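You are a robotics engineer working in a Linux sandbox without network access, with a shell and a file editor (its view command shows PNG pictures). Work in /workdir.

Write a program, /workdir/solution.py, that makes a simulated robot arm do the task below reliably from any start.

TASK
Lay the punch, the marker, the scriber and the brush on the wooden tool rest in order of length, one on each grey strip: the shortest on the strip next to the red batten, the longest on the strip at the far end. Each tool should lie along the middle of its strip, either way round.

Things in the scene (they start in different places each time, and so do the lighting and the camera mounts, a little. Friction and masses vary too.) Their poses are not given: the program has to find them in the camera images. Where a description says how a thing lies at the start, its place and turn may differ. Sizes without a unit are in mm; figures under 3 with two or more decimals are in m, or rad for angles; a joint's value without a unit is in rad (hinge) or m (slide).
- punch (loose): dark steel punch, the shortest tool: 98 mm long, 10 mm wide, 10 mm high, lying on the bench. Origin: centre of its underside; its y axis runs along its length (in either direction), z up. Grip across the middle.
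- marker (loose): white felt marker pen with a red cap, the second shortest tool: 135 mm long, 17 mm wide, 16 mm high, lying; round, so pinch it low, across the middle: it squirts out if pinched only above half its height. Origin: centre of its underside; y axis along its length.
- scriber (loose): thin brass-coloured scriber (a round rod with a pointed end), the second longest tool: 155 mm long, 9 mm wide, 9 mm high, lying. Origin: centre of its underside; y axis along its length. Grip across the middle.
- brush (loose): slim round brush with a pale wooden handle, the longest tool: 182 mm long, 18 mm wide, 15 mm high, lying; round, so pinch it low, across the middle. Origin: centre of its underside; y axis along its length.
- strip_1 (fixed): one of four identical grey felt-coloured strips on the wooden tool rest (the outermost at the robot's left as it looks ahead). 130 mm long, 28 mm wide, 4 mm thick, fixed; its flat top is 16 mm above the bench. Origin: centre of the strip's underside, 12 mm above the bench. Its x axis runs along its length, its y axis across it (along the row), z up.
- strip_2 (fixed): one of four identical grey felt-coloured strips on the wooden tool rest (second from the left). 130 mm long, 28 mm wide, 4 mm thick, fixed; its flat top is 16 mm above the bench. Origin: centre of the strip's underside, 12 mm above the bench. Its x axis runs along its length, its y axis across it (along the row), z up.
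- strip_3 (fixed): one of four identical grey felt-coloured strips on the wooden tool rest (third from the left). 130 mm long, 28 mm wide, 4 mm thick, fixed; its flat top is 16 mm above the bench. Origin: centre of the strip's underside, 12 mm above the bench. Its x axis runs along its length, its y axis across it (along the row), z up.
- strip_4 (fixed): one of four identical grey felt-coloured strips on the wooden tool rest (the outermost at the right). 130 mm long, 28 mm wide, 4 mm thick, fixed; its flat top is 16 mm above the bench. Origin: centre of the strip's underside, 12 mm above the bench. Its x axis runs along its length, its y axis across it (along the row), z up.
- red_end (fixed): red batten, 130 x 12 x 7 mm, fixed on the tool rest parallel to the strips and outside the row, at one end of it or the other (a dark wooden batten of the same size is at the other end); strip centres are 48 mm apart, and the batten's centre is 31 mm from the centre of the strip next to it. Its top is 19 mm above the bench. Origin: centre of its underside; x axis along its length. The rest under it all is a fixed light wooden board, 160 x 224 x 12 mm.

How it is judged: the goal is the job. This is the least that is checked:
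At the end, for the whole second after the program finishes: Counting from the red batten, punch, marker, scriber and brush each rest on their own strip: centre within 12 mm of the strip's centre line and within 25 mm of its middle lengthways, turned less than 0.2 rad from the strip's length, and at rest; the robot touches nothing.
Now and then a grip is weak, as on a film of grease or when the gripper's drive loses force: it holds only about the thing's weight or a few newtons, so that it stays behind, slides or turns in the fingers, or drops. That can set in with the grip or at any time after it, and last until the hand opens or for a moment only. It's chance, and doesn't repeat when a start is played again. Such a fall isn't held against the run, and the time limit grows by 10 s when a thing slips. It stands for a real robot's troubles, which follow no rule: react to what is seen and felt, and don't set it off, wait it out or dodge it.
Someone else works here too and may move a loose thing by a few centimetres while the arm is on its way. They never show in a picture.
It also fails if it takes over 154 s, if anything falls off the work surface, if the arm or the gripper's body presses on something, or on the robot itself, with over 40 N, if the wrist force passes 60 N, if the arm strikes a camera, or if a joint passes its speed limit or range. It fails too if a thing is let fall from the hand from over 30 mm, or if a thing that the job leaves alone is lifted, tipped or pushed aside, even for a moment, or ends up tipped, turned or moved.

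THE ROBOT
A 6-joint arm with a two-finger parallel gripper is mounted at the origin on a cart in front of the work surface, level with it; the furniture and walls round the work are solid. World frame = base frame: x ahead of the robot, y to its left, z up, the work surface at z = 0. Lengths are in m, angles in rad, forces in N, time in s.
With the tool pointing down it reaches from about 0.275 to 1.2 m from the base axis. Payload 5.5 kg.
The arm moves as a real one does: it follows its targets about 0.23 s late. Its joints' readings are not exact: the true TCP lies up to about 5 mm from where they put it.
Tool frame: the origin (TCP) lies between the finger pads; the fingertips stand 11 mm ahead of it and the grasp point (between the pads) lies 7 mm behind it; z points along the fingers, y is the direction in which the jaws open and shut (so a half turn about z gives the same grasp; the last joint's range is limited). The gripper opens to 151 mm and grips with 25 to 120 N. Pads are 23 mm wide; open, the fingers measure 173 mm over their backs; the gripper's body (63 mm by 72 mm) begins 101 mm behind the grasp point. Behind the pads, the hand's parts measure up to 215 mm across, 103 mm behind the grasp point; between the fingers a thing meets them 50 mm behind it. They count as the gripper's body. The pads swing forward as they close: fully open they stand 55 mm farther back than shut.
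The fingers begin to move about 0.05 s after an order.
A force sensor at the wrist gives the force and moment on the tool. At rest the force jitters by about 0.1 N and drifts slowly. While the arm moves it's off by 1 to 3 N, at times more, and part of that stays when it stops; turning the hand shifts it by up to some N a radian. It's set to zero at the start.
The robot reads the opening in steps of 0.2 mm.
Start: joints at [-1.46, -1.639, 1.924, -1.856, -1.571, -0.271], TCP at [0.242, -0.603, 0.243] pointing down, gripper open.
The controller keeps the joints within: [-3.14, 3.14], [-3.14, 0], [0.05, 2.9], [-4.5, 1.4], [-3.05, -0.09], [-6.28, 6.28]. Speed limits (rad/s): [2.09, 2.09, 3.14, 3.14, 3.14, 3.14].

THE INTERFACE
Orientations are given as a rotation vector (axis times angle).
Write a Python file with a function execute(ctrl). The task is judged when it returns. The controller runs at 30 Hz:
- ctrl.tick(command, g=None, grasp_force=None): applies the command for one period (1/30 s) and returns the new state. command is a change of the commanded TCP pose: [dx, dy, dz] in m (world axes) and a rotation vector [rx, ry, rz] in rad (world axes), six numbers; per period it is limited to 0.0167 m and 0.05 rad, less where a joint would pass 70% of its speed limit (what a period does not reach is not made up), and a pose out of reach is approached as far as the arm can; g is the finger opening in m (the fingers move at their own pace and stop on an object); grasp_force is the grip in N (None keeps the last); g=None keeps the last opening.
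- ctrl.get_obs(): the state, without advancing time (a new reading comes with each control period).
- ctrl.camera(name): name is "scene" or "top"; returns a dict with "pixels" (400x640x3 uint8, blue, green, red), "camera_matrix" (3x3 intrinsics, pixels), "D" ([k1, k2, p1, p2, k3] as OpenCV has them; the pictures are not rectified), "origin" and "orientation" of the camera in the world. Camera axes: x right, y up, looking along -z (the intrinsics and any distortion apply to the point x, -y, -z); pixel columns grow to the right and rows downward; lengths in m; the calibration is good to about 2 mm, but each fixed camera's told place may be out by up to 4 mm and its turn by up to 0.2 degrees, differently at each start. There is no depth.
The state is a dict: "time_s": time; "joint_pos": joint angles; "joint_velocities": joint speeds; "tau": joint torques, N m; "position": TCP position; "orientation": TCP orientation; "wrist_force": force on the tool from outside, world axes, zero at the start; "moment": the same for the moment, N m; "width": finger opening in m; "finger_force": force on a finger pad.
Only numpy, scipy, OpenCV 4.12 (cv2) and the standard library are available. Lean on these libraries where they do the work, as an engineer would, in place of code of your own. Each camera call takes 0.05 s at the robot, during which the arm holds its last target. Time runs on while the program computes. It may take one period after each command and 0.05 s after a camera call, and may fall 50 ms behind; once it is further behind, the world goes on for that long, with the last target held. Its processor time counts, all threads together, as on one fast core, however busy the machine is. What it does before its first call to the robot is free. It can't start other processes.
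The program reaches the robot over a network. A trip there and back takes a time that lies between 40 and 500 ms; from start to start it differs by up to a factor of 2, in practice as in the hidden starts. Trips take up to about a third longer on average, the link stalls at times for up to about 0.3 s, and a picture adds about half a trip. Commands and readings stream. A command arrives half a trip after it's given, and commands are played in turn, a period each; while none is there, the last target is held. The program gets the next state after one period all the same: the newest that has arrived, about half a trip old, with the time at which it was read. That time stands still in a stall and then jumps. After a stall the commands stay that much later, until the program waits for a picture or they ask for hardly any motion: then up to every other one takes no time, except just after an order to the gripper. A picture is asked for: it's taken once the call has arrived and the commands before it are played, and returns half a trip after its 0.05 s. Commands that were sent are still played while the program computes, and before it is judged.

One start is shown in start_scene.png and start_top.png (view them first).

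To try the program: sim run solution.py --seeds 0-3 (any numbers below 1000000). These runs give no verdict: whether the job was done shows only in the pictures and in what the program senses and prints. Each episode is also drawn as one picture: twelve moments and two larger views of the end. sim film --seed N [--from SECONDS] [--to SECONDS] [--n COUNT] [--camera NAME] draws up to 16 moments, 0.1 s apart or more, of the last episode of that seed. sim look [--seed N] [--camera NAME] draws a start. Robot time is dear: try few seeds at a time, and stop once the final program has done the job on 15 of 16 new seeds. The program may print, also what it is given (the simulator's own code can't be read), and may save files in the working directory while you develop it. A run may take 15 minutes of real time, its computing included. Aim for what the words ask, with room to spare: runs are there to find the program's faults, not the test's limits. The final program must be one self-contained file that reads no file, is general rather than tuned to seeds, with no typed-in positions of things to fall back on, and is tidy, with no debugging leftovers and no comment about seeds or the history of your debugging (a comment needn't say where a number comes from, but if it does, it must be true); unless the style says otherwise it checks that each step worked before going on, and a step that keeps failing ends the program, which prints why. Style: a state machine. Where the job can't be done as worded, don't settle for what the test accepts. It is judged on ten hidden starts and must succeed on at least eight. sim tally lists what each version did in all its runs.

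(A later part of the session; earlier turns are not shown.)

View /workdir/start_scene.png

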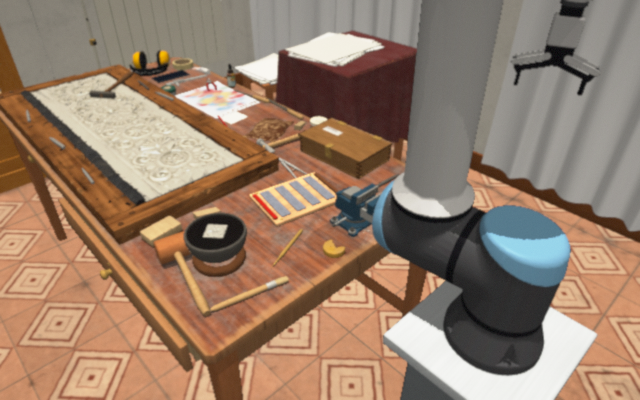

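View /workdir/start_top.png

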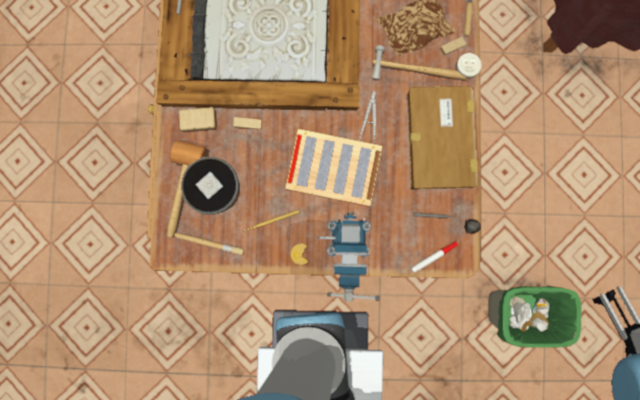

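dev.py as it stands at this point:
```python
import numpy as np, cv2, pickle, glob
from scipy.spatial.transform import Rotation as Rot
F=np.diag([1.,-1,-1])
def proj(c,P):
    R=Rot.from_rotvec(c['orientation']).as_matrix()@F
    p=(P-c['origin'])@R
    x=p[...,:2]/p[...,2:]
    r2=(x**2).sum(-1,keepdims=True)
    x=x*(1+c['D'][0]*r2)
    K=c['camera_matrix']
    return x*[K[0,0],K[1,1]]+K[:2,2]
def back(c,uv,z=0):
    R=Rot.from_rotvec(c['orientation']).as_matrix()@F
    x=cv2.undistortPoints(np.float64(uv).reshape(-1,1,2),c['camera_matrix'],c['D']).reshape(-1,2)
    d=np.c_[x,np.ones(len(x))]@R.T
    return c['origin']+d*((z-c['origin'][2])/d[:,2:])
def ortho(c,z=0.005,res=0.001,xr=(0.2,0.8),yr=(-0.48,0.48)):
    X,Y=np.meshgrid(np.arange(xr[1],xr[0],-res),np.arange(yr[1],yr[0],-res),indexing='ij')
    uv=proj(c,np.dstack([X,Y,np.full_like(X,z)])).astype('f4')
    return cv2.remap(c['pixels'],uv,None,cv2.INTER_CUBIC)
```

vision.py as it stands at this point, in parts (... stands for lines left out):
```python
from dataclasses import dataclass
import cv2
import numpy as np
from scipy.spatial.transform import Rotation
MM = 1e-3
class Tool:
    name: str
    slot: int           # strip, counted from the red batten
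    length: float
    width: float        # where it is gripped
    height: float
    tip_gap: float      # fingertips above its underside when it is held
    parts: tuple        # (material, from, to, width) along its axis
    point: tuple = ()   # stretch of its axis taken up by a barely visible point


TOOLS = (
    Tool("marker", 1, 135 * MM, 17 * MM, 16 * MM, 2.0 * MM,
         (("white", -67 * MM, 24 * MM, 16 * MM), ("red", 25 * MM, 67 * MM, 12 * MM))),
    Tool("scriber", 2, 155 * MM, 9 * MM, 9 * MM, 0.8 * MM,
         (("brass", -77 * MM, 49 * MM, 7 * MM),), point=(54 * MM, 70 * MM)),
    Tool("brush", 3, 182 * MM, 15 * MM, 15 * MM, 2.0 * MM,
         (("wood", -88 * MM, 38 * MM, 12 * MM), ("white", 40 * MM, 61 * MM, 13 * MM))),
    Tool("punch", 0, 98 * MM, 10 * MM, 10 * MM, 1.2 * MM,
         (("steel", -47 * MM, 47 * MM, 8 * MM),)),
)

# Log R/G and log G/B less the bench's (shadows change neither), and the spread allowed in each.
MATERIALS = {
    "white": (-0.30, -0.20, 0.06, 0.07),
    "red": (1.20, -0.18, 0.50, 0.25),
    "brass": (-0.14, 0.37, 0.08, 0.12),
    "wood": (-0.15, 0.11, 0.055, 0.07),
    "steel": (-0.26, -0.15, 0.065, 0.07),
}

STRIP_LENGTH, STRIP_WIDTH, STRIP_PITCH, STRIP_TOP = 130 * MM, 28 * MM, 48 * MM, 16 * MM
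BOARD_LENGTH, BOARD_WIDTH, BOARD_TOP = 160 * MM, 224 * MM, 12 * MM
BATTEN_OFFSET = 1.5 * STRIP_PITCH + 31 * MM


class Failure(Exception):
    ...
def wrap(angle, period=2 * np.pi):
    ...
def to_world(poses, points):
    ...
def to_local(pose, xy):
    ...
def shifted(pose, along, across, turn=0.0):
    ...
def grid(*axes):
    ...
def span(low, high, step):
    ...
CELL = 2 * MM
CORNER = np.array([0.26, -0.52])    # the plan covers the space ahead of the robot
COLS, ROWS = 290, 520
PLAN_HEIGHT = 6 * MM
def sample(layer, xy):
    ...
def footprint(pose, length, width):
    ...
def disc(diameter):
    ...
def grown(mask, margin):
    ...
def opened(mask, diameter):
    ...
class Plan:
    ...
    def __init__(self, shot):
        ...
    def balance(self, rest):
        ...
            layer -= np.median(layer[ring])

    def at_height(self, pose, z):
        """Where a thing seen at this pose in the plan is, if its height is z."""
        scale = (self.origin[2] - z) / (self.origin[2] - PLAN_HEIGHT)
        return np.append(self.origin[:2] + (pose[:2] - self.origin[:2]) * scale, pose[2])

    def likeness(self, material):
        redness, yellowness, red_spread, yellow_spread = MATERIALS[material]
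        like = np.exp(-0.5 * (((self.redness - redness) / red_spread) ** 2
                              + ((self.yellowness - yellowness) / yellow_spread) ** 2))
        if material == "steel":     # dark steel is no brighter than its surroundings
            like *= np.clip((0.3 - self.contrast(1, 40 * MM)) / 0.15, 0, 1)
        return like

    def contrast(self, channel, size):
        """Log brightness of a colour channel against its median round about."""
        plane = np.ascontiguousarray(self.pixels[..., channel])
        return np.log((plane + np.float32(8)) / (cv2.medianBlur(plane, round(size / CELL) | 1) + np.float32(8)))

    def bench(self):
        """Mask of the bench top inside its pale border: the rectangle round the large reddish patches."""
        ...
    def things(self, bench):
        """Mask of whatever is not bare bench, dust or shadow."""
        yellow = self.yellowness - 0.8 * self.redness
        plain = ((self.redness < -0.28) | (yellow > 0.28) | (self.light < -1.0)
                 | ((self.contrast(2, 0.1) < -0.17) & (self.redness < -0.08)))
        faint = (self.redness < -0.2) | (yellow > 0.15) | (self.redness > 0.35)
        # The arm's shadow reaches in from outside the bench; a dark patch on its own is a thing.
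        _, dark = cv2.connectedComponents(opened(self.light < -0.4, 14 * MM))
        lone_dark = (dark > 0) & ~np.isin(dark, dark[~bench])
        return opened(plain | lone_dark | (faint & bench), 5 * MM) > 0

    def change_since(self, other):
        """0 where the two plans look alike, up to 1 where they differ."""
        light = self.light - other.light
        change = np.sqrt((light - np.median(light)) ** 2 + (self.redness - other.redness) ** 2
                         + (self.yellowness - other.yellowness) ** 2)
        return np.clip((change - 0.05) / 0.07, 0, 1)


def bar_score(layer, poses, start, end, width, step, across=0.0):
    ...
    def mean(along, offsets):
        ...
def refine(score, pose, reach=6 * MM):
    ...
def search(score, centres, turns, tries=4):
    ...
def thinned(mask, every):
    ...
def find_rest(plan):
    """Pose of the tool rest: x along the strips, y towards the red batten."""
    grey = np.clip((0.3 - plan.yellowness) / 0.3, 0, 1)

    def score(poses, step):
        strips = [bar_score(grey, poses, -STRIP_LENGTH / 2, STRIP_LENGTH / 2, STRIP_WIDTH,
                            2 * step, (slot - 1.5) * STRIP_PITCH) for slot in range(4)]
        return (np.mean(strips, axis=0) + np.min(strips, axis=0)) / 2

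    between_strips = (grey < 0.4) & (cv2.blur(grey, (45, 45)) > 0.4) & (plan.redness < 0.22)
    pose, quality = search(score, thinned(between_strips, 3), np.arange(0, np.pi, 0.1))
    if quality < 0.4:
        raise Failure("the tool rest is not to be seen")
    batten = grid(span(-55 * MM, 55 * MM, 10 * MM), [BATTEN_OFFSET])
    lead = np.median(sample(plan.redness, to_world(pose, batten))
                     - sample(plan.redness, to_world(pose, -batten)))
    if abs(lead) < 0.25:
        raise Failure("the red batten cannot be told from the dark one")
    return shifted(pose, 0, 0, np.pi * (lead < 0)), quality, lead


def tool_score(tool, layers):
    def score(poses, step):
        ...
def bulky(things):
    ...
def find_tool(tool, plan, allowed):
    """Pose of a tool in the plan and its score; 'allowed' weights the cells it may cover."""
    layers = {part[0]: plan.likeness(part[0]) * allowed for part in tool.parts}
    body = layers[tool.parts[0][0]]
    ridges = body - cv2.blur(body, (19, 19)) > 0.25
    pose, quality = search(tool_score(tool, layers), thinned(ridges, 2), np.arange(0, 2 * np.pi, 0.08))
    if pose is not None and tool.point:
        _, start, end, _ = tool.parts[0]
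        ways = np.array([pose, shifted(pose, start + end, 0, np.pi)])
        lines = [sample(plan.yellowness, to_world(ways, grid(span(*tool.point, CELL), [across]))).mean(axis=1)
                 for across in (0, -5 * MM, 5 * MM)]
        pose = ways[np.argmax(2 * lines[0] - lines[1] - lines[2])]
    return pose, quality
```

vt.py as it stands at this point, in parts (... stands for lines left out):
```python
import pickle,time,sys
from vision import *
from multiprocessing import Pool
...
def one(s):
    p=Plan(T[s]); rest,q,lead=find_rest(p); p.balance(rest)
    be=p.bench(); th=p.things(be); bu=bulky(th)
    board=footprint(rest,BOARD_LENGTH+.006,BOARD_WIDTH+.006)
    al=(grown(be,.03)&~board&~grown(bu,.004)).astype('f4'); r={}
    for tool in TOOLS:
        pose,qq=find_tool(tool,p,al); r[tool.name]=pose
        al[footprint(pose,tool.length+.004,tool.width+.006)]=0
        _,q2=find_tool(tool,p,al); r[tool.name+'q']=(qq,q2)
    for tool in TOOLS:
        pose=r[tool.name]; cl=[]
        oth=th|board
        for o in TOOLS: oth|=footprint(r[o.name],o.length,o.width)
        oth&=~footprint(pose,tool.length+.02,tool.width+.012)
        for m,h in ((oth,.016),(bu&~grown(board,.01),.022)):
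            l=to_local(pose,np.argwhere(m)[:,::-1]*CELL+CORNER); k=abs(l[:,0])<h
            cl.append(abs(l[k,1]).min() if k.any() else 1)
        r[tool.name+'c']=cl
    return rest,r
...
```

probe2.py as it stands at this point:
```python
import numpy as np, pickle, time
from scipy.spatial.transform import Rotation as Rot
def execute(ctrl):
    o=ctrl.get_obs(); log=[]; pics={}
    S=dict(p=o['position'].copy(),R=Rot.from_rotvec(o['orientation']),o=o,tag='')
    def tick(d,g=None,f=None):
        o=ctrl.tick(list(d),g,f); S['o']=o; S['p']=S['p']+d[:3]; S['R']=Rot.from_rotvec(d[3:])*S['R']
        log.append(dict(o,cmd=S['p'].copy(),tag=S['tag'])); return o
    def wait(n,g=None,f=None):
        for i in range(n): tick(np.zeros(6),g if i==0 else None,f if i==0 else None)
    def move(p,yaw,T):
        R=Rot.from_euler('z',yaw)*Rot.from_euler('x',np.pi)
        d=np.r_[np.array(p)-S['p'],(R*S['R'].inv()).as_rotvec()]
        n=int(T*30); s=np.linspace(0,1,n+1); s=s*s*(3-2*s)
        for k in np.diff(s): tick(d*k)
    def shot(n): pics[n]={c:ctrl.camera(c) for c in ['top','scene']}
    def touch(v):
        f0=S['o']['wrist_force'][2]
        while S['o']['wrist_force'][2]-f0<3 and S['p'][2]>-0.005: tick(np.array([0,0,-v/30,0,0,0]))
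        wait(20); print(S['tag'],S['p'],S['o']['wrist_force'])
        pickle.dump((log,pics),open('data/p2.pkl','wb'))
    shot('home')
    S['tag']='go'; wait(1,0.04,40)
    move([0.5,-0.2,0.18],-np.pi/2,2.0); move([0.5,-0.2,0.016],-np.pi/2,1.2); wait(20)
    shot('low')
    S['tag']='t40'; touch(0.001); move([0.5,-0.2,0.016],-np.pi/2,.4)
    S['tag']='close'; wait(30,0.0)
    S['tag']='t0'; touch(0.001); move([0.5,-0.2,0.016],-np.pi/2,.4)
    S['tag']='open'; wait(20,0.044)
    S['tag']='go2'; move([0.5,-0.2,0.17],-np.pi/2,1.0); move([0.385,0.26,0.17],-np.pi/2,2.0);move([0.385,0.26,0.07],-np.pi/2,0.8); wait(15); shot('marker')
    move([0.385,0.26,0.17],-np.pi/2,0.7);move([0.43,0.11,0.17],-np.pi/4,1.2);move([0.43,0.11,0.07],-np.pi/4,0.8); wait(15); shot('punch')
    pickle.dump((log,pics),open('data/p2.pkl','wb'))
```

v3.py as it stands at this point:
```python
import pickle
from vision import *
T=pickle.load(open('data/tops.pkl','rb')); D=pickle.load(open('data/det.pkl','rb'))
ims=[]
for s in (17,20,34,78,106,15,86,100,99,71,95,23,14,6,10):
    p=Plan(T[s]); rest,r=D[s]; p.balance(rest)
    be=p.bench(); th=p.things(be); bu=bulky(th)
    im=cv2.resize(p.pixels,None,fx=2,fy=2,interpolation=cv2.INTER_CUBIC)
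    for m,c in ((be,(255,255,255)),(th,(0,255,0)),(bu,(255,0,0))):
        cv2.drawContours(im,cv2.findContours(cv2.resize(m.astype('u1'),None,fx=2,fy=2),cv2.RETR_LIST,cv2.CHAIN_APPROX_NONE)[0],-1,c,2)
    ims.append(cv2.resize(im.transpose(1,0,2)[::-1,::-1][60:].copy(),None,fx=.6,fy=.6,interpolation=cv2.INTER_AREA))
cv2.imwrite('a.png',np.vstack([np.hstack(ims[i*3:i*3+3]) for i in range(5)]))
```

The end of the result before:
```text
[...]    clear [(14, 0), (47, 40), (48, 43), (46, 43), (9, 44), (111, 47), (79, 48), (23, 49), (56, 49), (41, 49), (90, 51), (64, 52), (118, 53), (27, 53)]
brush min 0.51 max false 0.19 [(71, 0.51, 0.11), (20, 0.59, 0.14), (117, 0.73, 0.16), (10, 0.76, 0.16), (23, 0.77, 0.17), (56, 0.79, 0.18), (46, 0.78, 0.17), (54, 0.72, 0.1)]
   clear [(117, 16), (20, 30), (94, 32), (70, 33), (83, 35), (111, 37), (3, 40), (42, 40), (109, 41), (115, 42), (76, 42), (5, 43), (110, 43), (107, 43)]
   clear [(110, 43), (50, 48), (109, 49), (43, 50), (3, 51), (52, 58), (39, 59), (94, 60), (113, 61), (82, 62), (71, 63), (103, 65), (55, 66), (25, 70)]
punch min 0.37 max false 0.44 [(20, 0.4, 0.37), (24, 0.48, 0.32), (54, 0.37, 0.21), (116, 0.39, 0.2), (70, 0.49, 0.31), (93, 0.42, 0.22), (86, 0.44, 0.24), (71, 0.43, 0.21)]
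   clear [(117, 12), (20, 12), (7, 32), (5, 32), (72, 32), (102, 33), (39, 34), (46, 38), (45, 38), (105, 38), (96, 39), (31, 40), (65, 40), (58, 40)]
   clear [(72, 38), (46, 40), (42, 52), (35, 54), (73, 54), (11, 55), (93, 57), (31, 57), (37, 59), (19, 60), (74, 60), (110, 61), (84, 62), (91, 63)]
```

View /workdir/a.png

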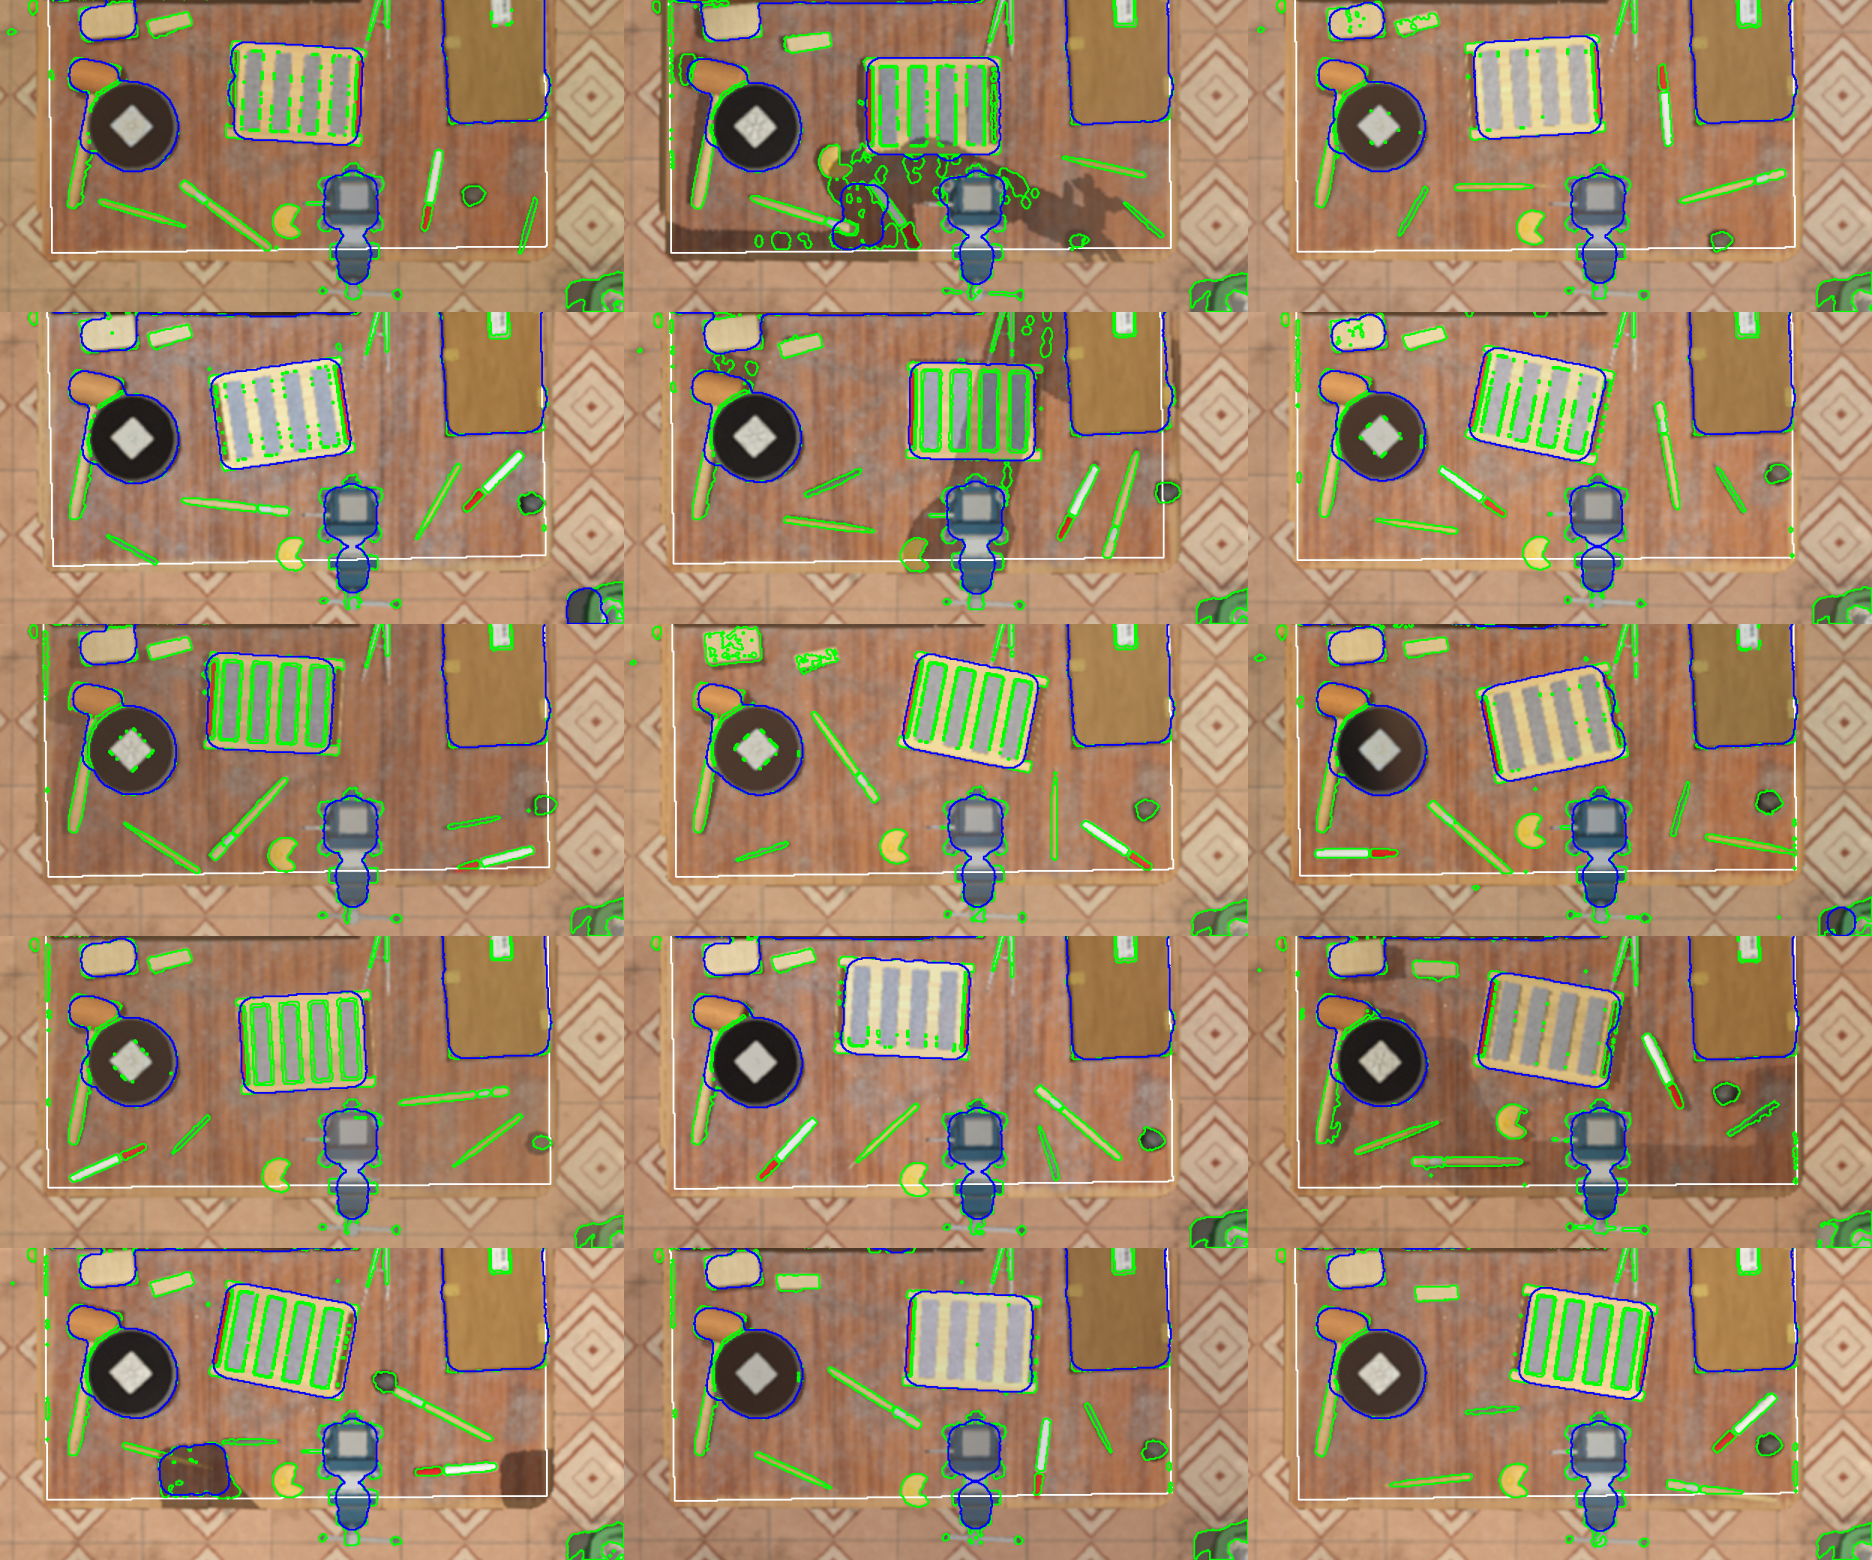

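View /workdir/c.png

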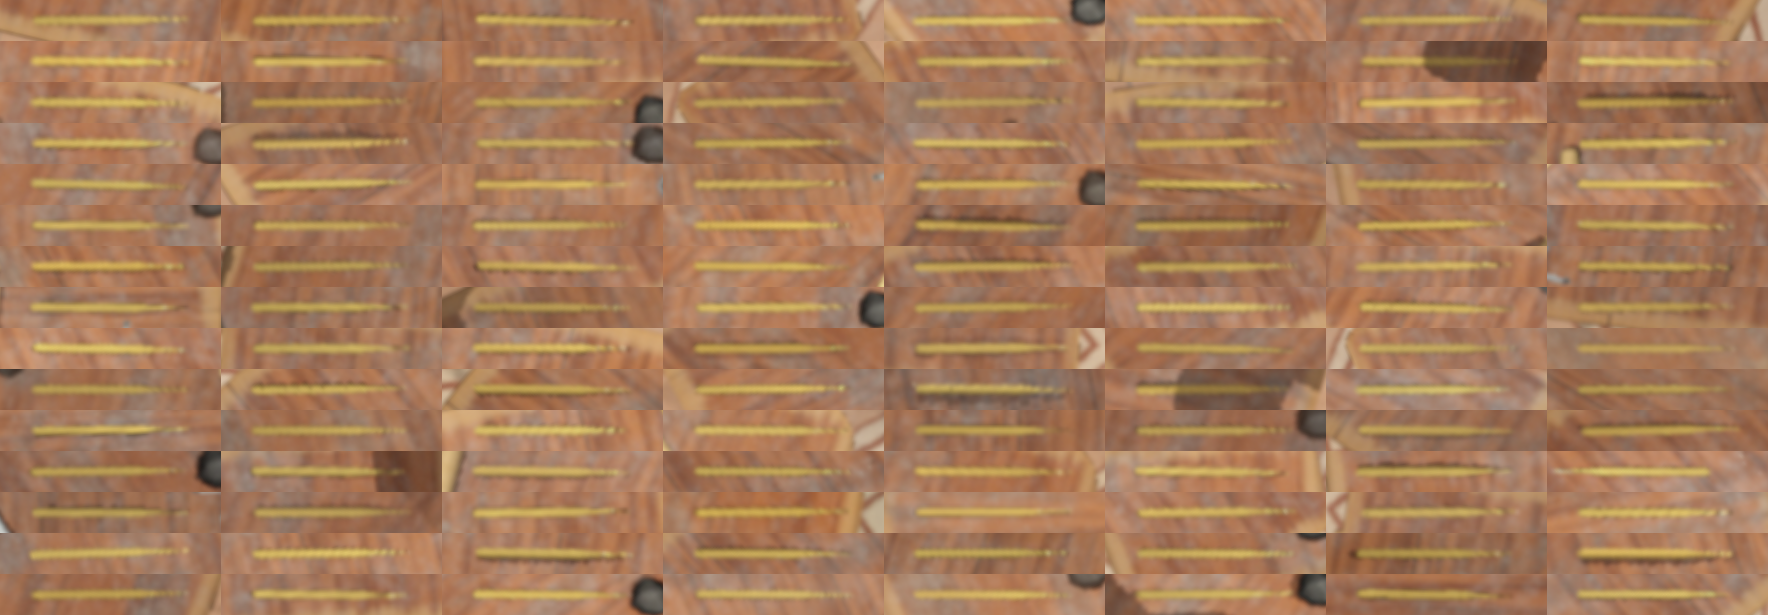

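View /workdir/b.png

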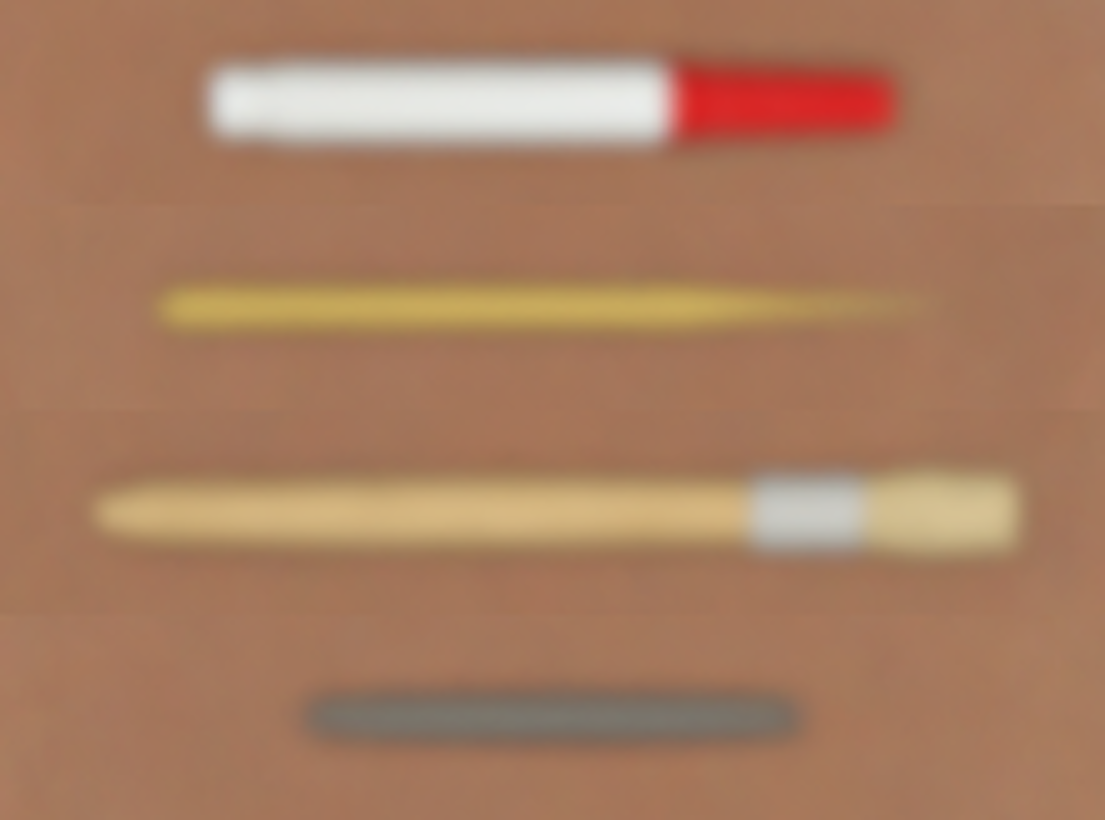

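```bash
cd /workdir; python3 - <<'E'
s=open('vision.py').read()
a=s.index("        yellow = self.yellowness - 0.8"); b=s.index("    def change_since")
s=s[:a]+'''        # Long shadows reach in from outside the bench; a dark patch on its own is a thing.
        _, patches = cv2.connectedComponents(opened(self.light < -0.4, 14 * MM))
        shadow = (patches > 0) & np.isin(patches, patches[~bench])
        sooty = self.contrast(2, 0.1) < -0.17
        if (shadow & bench).any():
            red = self.light + self.redness
            sooty = np.where(grown(shadow, 6 * MM), red < np.median(red[shadow & bench]) - 0.2, sooty)
        yellow = self.yellowness - 0.8 * self.redness
        plain = ((self.redness < -0.28) | (yellow > 0.28) | ((patches > 0) & ~shadow)
                 | (sooty & (self.redness < -0.08)))
        faint = (self.redness < -0.2) | (yellow > 0.15) | (self.redness > 0.35)
        return opened(plain | (faint & bench), 5 * MM) > 0

'''+s[b:]
a=s.index("    def likeness"); b=s.index("    def contrast")
s=s[:a]+'''    def likeness(self, material):
        """How much each cell looks like the material, from 0 to 1."""
        if material == "steel":     # grey like the dust on the bench, but darker than its surroundings
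            return (ramp(self.redness, -0.08, -0.22) * ramp(self.yellowness, 0.0, -0.08)
                    * ramp(self.contrast(2, 40 * MM), -0.04, -0.2))
        redness, yellowness, red_spread, yellow_spread = MATERIALS[material]
        return np.exp(-0.5 * (((self.redness - redness) / red_spread) ** 2
                              + ((self.yellowness - yellowness) / yellow_spread) ** 2))

'''+s[b:]
s=s.replace('''    "steel": (-0.26, -0.15, 0.065, 0.07),
''','')
s=s.replace('''def disc(''','''def ramp(values, zero, one):
    return np.clip((values - zero) / (one - zero), 0, 1)


def disc(''')
s=s.replace("np.clip((change - 0.05) / 0.07, 0, 1)","ramp(change, 0.05, 0.12)").replace("np.clip((0.3 - plan.yellowness) / 0.3, 0, 1)","ramp(plan.yellowness, 0.3, 0.0)")
a=s.index("    if pose is not None and tool.point")
s=s[:a]+'''    if pose is not None and tool.pointed:
        pose = point_forward(tool, plan, pose)
    return pose, quality

LOG=[]
def point_forward(tool, plan, pose):
    """Of the two ways round that a pointed rod fits, the one that tapers off at the front."""
    _, start, end, _ = tool.parts[0]
    ways = np.array([pose, shifted(pose, start + end, 0, np.pi)])
    brassy = plan.yellowness - plan.redness

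    def line(low, high):
        middle, left, right = (sample(brassy, to_world(ways, grid(span(low, high, CELL), [across])))
                               for across in (0, -7 * MM, 7 * MM))
        return (middle - (left + right) / 2).mean(axis=1)

    taper = line(end + 2 * MM, end + 16 * MM) - line(end - 16 * MM, end - 4 * MM)
    LOG.append(abs(taper[0]-taper[1]))
    return ways[taper.argmax()]
'''
s=s.replace('''    point: tuple = ()   # stretch of its axis taken up by a barely visible point''','''    pointed: bool = False   # a barely visible point follows its last part''').replace("49 * MM, 7 * MM),), point=(54 * MM, 70 * MM))","45 * MM, 7 * MM),), pointed=True)")
open('vision.py','w').write(s)
s=open('vt.py').read()
s=s.replace("&~board&~grown(bu,.004))","&~board)").replace("        pose,qq=find_tool","        if tool.name=='punch': al*=~grown(bu,.004)\n        pose,qq=find_tool").replace("    return rest,r","    r['taper']=LOG[-2]\n    return rest,r").replace("rows=[]","print(sorted([(round(float(out[s][1]['taper']),2),s) for s in range(120)])[:8])\nrows=[]")
open('vt.py','w').write(s)
E
python3 vt.py; sed -i 's/for s in (17.*/for s in (20,14,49,74,89,117,76,45,56,7,72,46,84,47,48):/' v3.py; python3 v3.py
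python3 -c "
from dev import *
log,pics=pickle.load(open('data/p2.pkl','rb'))
def side(c,p,yaw):
  R=Rot.from_euler('z',yaw).as_matrix(); t,z=np.meshgrid(np.arange(-.12,.12,.0005),np.arange(.3,-.03,-.0005))
  P=np.array(p)+t[...,None]*R[:,1]+z[...,None]*[0,0,1]
  im=cv2.remap(c['pixels'],proj(c,P).astype('f4'),None,cv2.INTER_CUBIC)
  for k in range(0,480,40): cv2.line(im,(k,0),(k,660),(0,255,0) if k!=240 else (255,0,0),1)
  for k in range(0,660,40): cv2.line(im,(0,k),(480,k),(0,255,0) if k!=600 else (255,0,0),1)
  return im
cv2.imwrite('b.png',np.hstack([side(pics['punch']['scene'],[.43,.11,.07],-np.pi/4),side(pics['low']['scene'],[.5,-.2,.016],-np.pi/2),side(pics['home']['scene'],[.242,-.603,.243],-1.189)]))
"
```

View /workdir/a.png

View /workdir/b.png

```text
marker min 0.62 max false 0.13 [(49, 0.62, 0.1), (86, 0.63, 0.1), (35, 0.63, 0.1), (100, 0.63, 0.1), (41, 0.63, 0.08), (54, 0.65, 0.09), (70, 0.67, 0.11), (93, 0.67, 0.1)]
   clear [(74, 15), (49, 15), (20, 15), (117, 15), (45, 15), (89, 15), (76, 16), (10, 33), (103, 35), (19, 35), (84, 37), (112, 38), (39, 38), (30, 42)]
   clear [(49, 0), (74, 0), (89, 0), (20, 1), (84, 37), (66, 43), (34, 50), (107, 54), (37, 56), (105, 57), (67, 58), (119, 62), (23, 63), (45, 65)]
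scriber min 0.58 max false 0.16 [(71, 0.58, 0.12), (20, 0.65, 0.12), (115, 0.68, 0.14), (116, 0.7, 0.14), (100, 0.7, 0.13), (95, 0.74, 0.15), (70, 0.74, 0.15), (90, 0.71, 0.12)]
   clear [(14, 11), (76, 11), (56, 21), (117, 23), (7, 26), (94, 35), (47, 35), (58, 37), (39, 37), (42, 37), (19, 40), (23, 41), (29, 42), (41, 42)]
   clear [(14, 0), (47, 40), (48, 42), (46, 43), (9, 43), (111, 48), (79, 48), (23, 49), (41, 49), (56, 49), (90, 51), (64, 52), (118, 53), (27, 54)]
brush min 0.51 max false 0.35 [(71, 0.51, 0.1), (117, 0.73, 0.19), (46, 0.8, 0.24), (77, 0.86, 0.3), (29, 0.86, 0.29), (54, 0.72, 0.15), (67, 0.84, 0.25), (92, 0.93, 0.35)]
   clear [(117, 16), (20, 30), (94, 32), (70, 33), (83, 37), (111, 37), (3, 40), (42, 40), (109, 41), (115, 42), (76, 42), (5, 43), (110, 43), (107, 43)]
   clear [(110, 43), (50, 48), (109, 49), (43, 50), (3, 51), (52, 58), (39, 59), (94, 60), (113, 61), (82, 62), (71, 63), (103, 65), (55, 66), (25, 70)]
punch min 0.32 max false 0.4 [(20, 0.32, 0.37), (77, 0.32, 0.26), (116, 0.62, 0.38), (25, 0.54, 0.3), (93, 0.64, 0.35), (79, 0.65, 0.36), (54, 0.62, 0.33), (113, 0.66, 0.35)]
   clear [(77, 12), (117, 12), (20, 12), (7, 32), (72, 32), (5, 33), (102, 33), (39, 34), (46, 38), (96, 38), (45, 39), (58, 39), (31, 40), (105, 40)]
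   clear [(77, 4), (20, 6), (72, 38), (46, 40), (35, 54), (73, 54), (42, 54), (11, 55), (93, 56), (31, 57), (37, 59), (19, 60), (74, 61), (84, 63)]
[(0.16, 0), (0.16, 20), (0.16, 84), (0.16, 95), (0.16, 116), (0.18, 1), (0.18, 29), (0.19, 58)]
```

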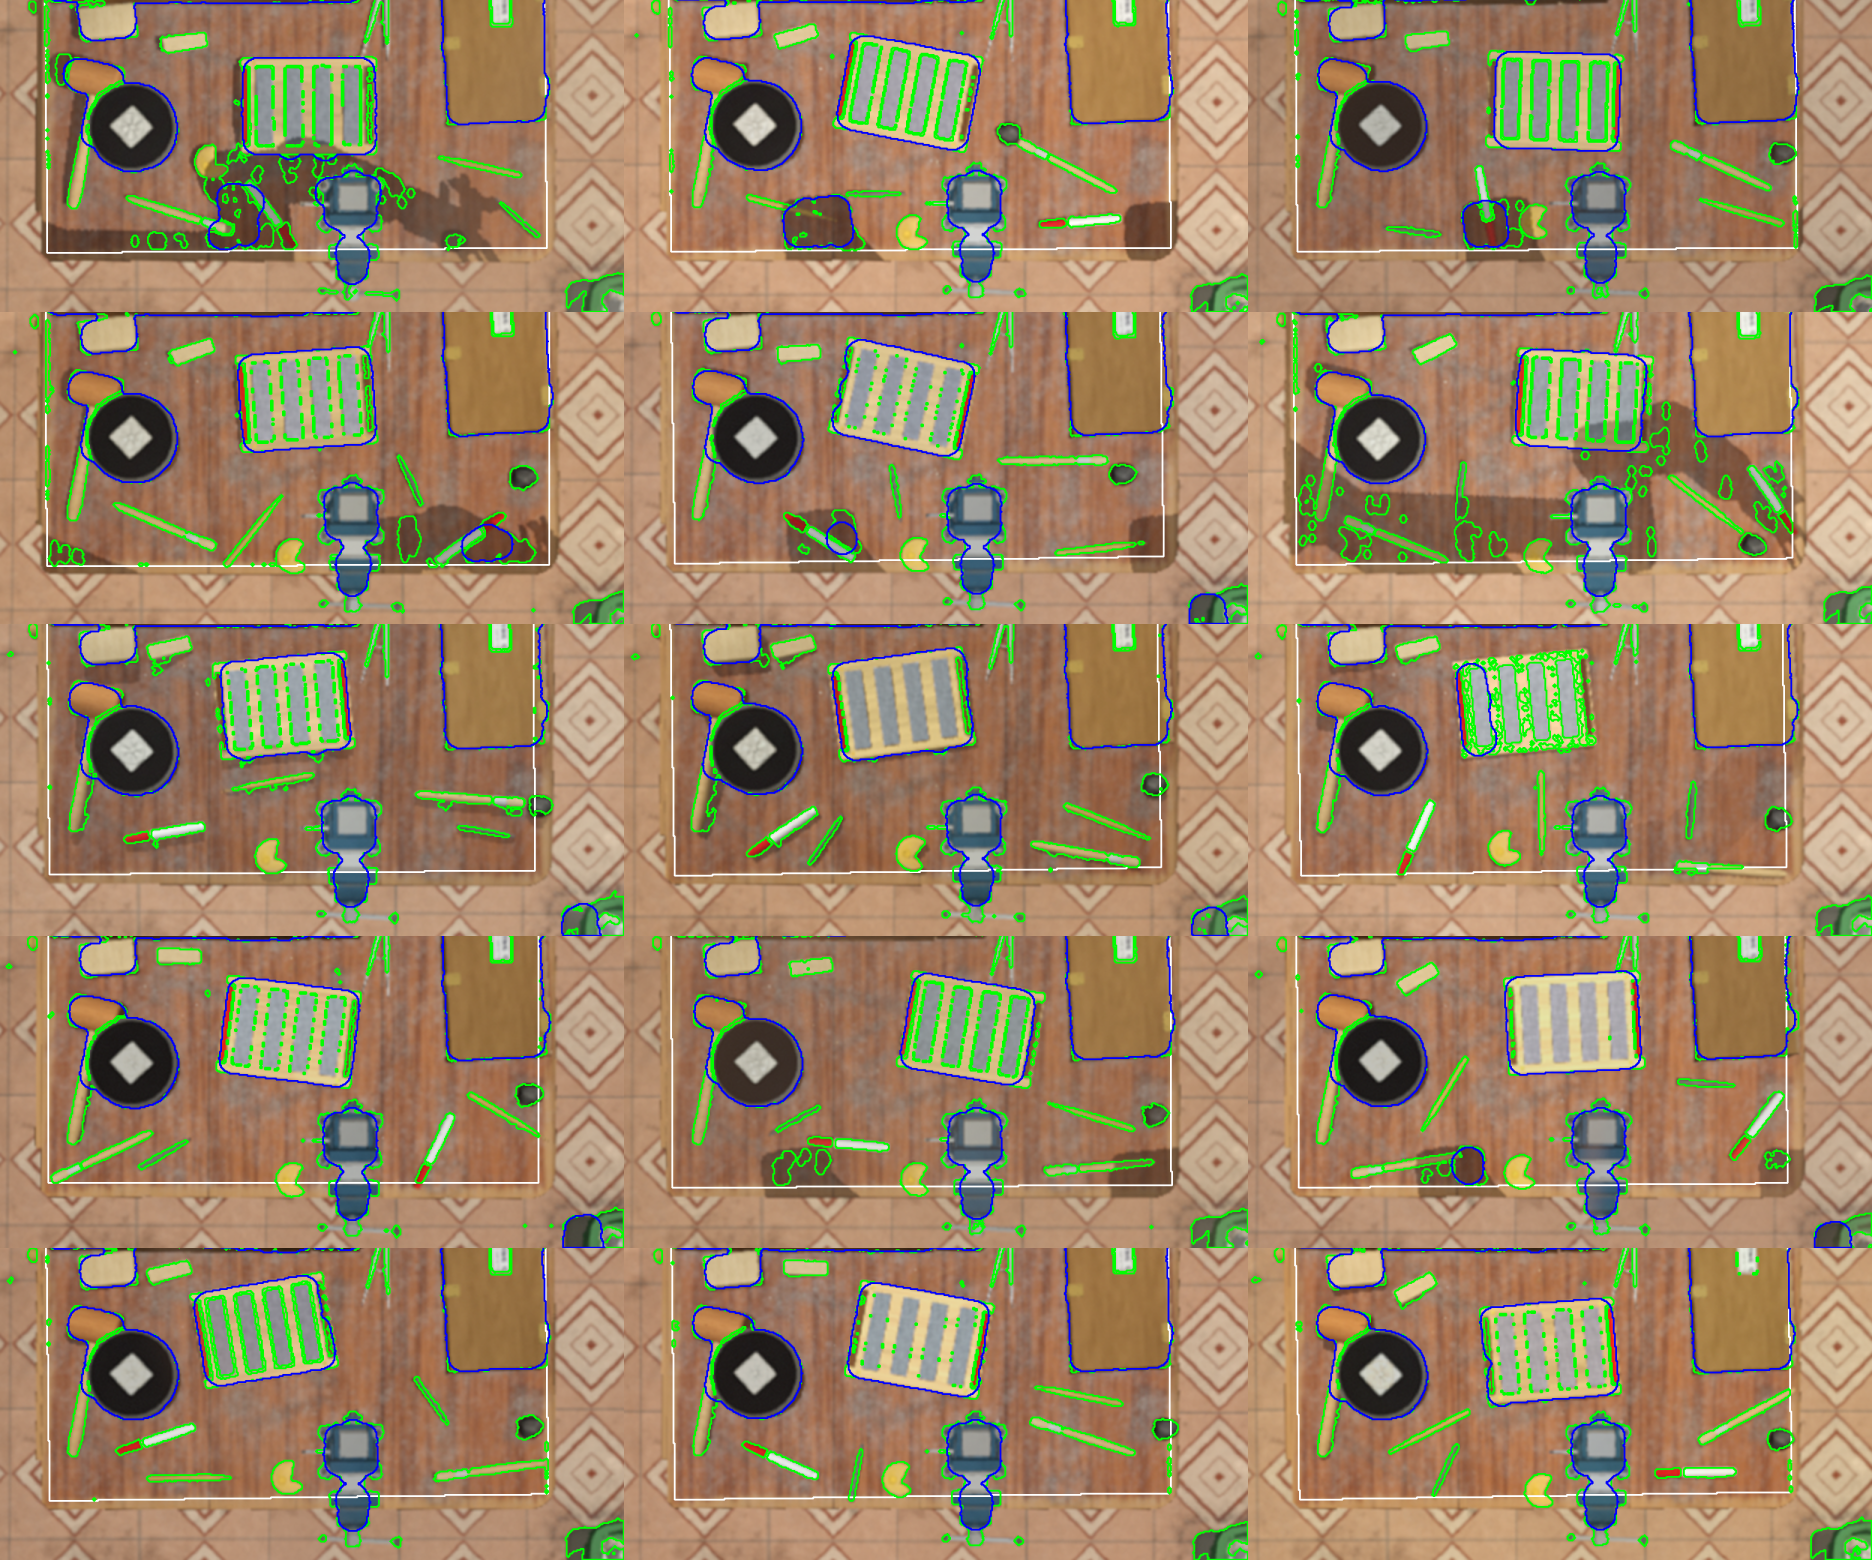

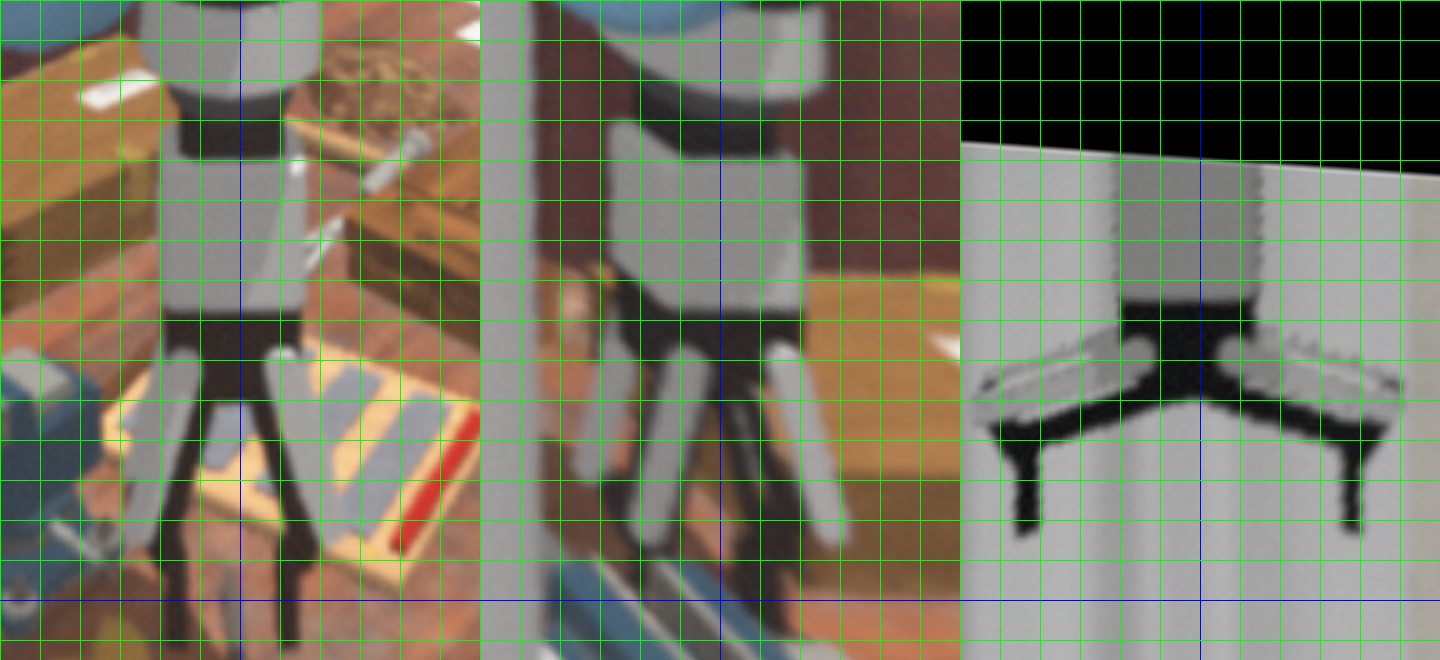

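```bash
cd /workdir; cat > v4.py <<'E'
import pickle
from vision import *
T=pickle.load(open('data/tops.pkl','rb')); D=pickle.load(open('data/det.pkl','rb'))
th=np.linspace(0,2*np.pi,200); bowl=np.c_[.552+.067*np.cos(th),.284+.067*np.sin(th)]
vise=grid(span(.33,.47,.003),span(-.105,-.018,.003))
res=[]
for s in range(120):
  for t in TOOLS:
    for nm,P in (('bowl',bowl),('vise',vise)):
      l=to_local(D[s][1][t.name],P)
      def cl(a): return np.hypot(np.maximum(abs(l[:,0]-a)-.03,0),np.maximum(abs(l[:,1])-(t.width/2+.009+.033),0)).min()
      def lat(a):
        k=abs(l[:,0]-a)<.03
        return abs(l[k,1]).min()-(t.width/2+.009+.033) if k.any() else .1
      if lat(0)<.008: res.append((s,t.name,nm,round(lat(0)*1e3),round(max(lat(a) for a in span(-.02,.02,.005))*1e3),round(max(lat(a) for a in span(-.35*t.length,.35*t.length,.005))*1e3)))
for r in res: print(r)
E
python3 v4.py; sed -i 's/for s in (20,14.*/for s in (20,77,72,46,116,25,9,111,79,23,41,110,50,109,43):/' v3.py; python3 v3.py
```

View /workdir/a.png

```text
(0, 'marker', 'bowl', 8, 20, 100)
(3, 'brush', 'vise', 5, 37, 100)
(20, 'punch', 'vise', -47, -47, -47)
(23, 'scriber', 'bowl', -8, -7, 12)
(25, 'marker', 'bowl', 6, 17, 67)
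(27, 'scriber', 'bowl', -5, -5, 0)
(37, 'scriber', 'bowl', 2, 8, 46)
(37, 'punch', 'bowl', 5, 6, 11)
(38, 'punch', 'bowl', 2, 41, 100)
(39, 'brush', 'bowl', -8, 0, 100)
(42, 'punch', 'bowl', -7, -2, 7)
(43, 'brush', 'bowl', -8, -7, 24)
(45, 'marker', 'bowl', -1, 7, 41)
(46, 'scriber', 'bowl', -15, -15, -6)
(47, 'marker', 'bowl', 6, 38, 100)
(48, 'scriber', 'bowl', -13, -12, 5)
(56, 'scriber', 'vise', 1, 1, 100)
(64, 'scriber', 'bowl', -4, 6, 100)
(66, 'marker', 'bowl', -19, -19, -13)
(67, 'marker', 'bowl', -6, 1, 25)
(72, 'punch', 'bowl', -19, -19, -18)
(73, 'punch', 'bowl', 0, 0, 0)
(77, 'punch', 'vise', -47, -47, -47)
(79, 'scriber', 'bowl', -14, -10, 15)
(82, 'brush', 'bowl', 1, 8, 100)
(84, 'marker', 'bowl', -23, -23, -18)
(87, 'scriber', 'bowl', -5, 11, 100)
(90, 'scriber', 'bowl', -8, -2, 34)
(91, 'punch', 'bowl', 5, 8, 13)
(97, 'marker', 'bowl', 6, 18, 100)
(103, 'brush', 'bowl', 5, 6, 34)
(106, 'punch', 'bowl', 8, 100, 100)
(110, 'punch', 'bowl', 0, 11, 27)
(111, 'scriber', 'bowl', -10, -10, -2)
(119, 'marker', 'bowl', -7, 6, 100)
```

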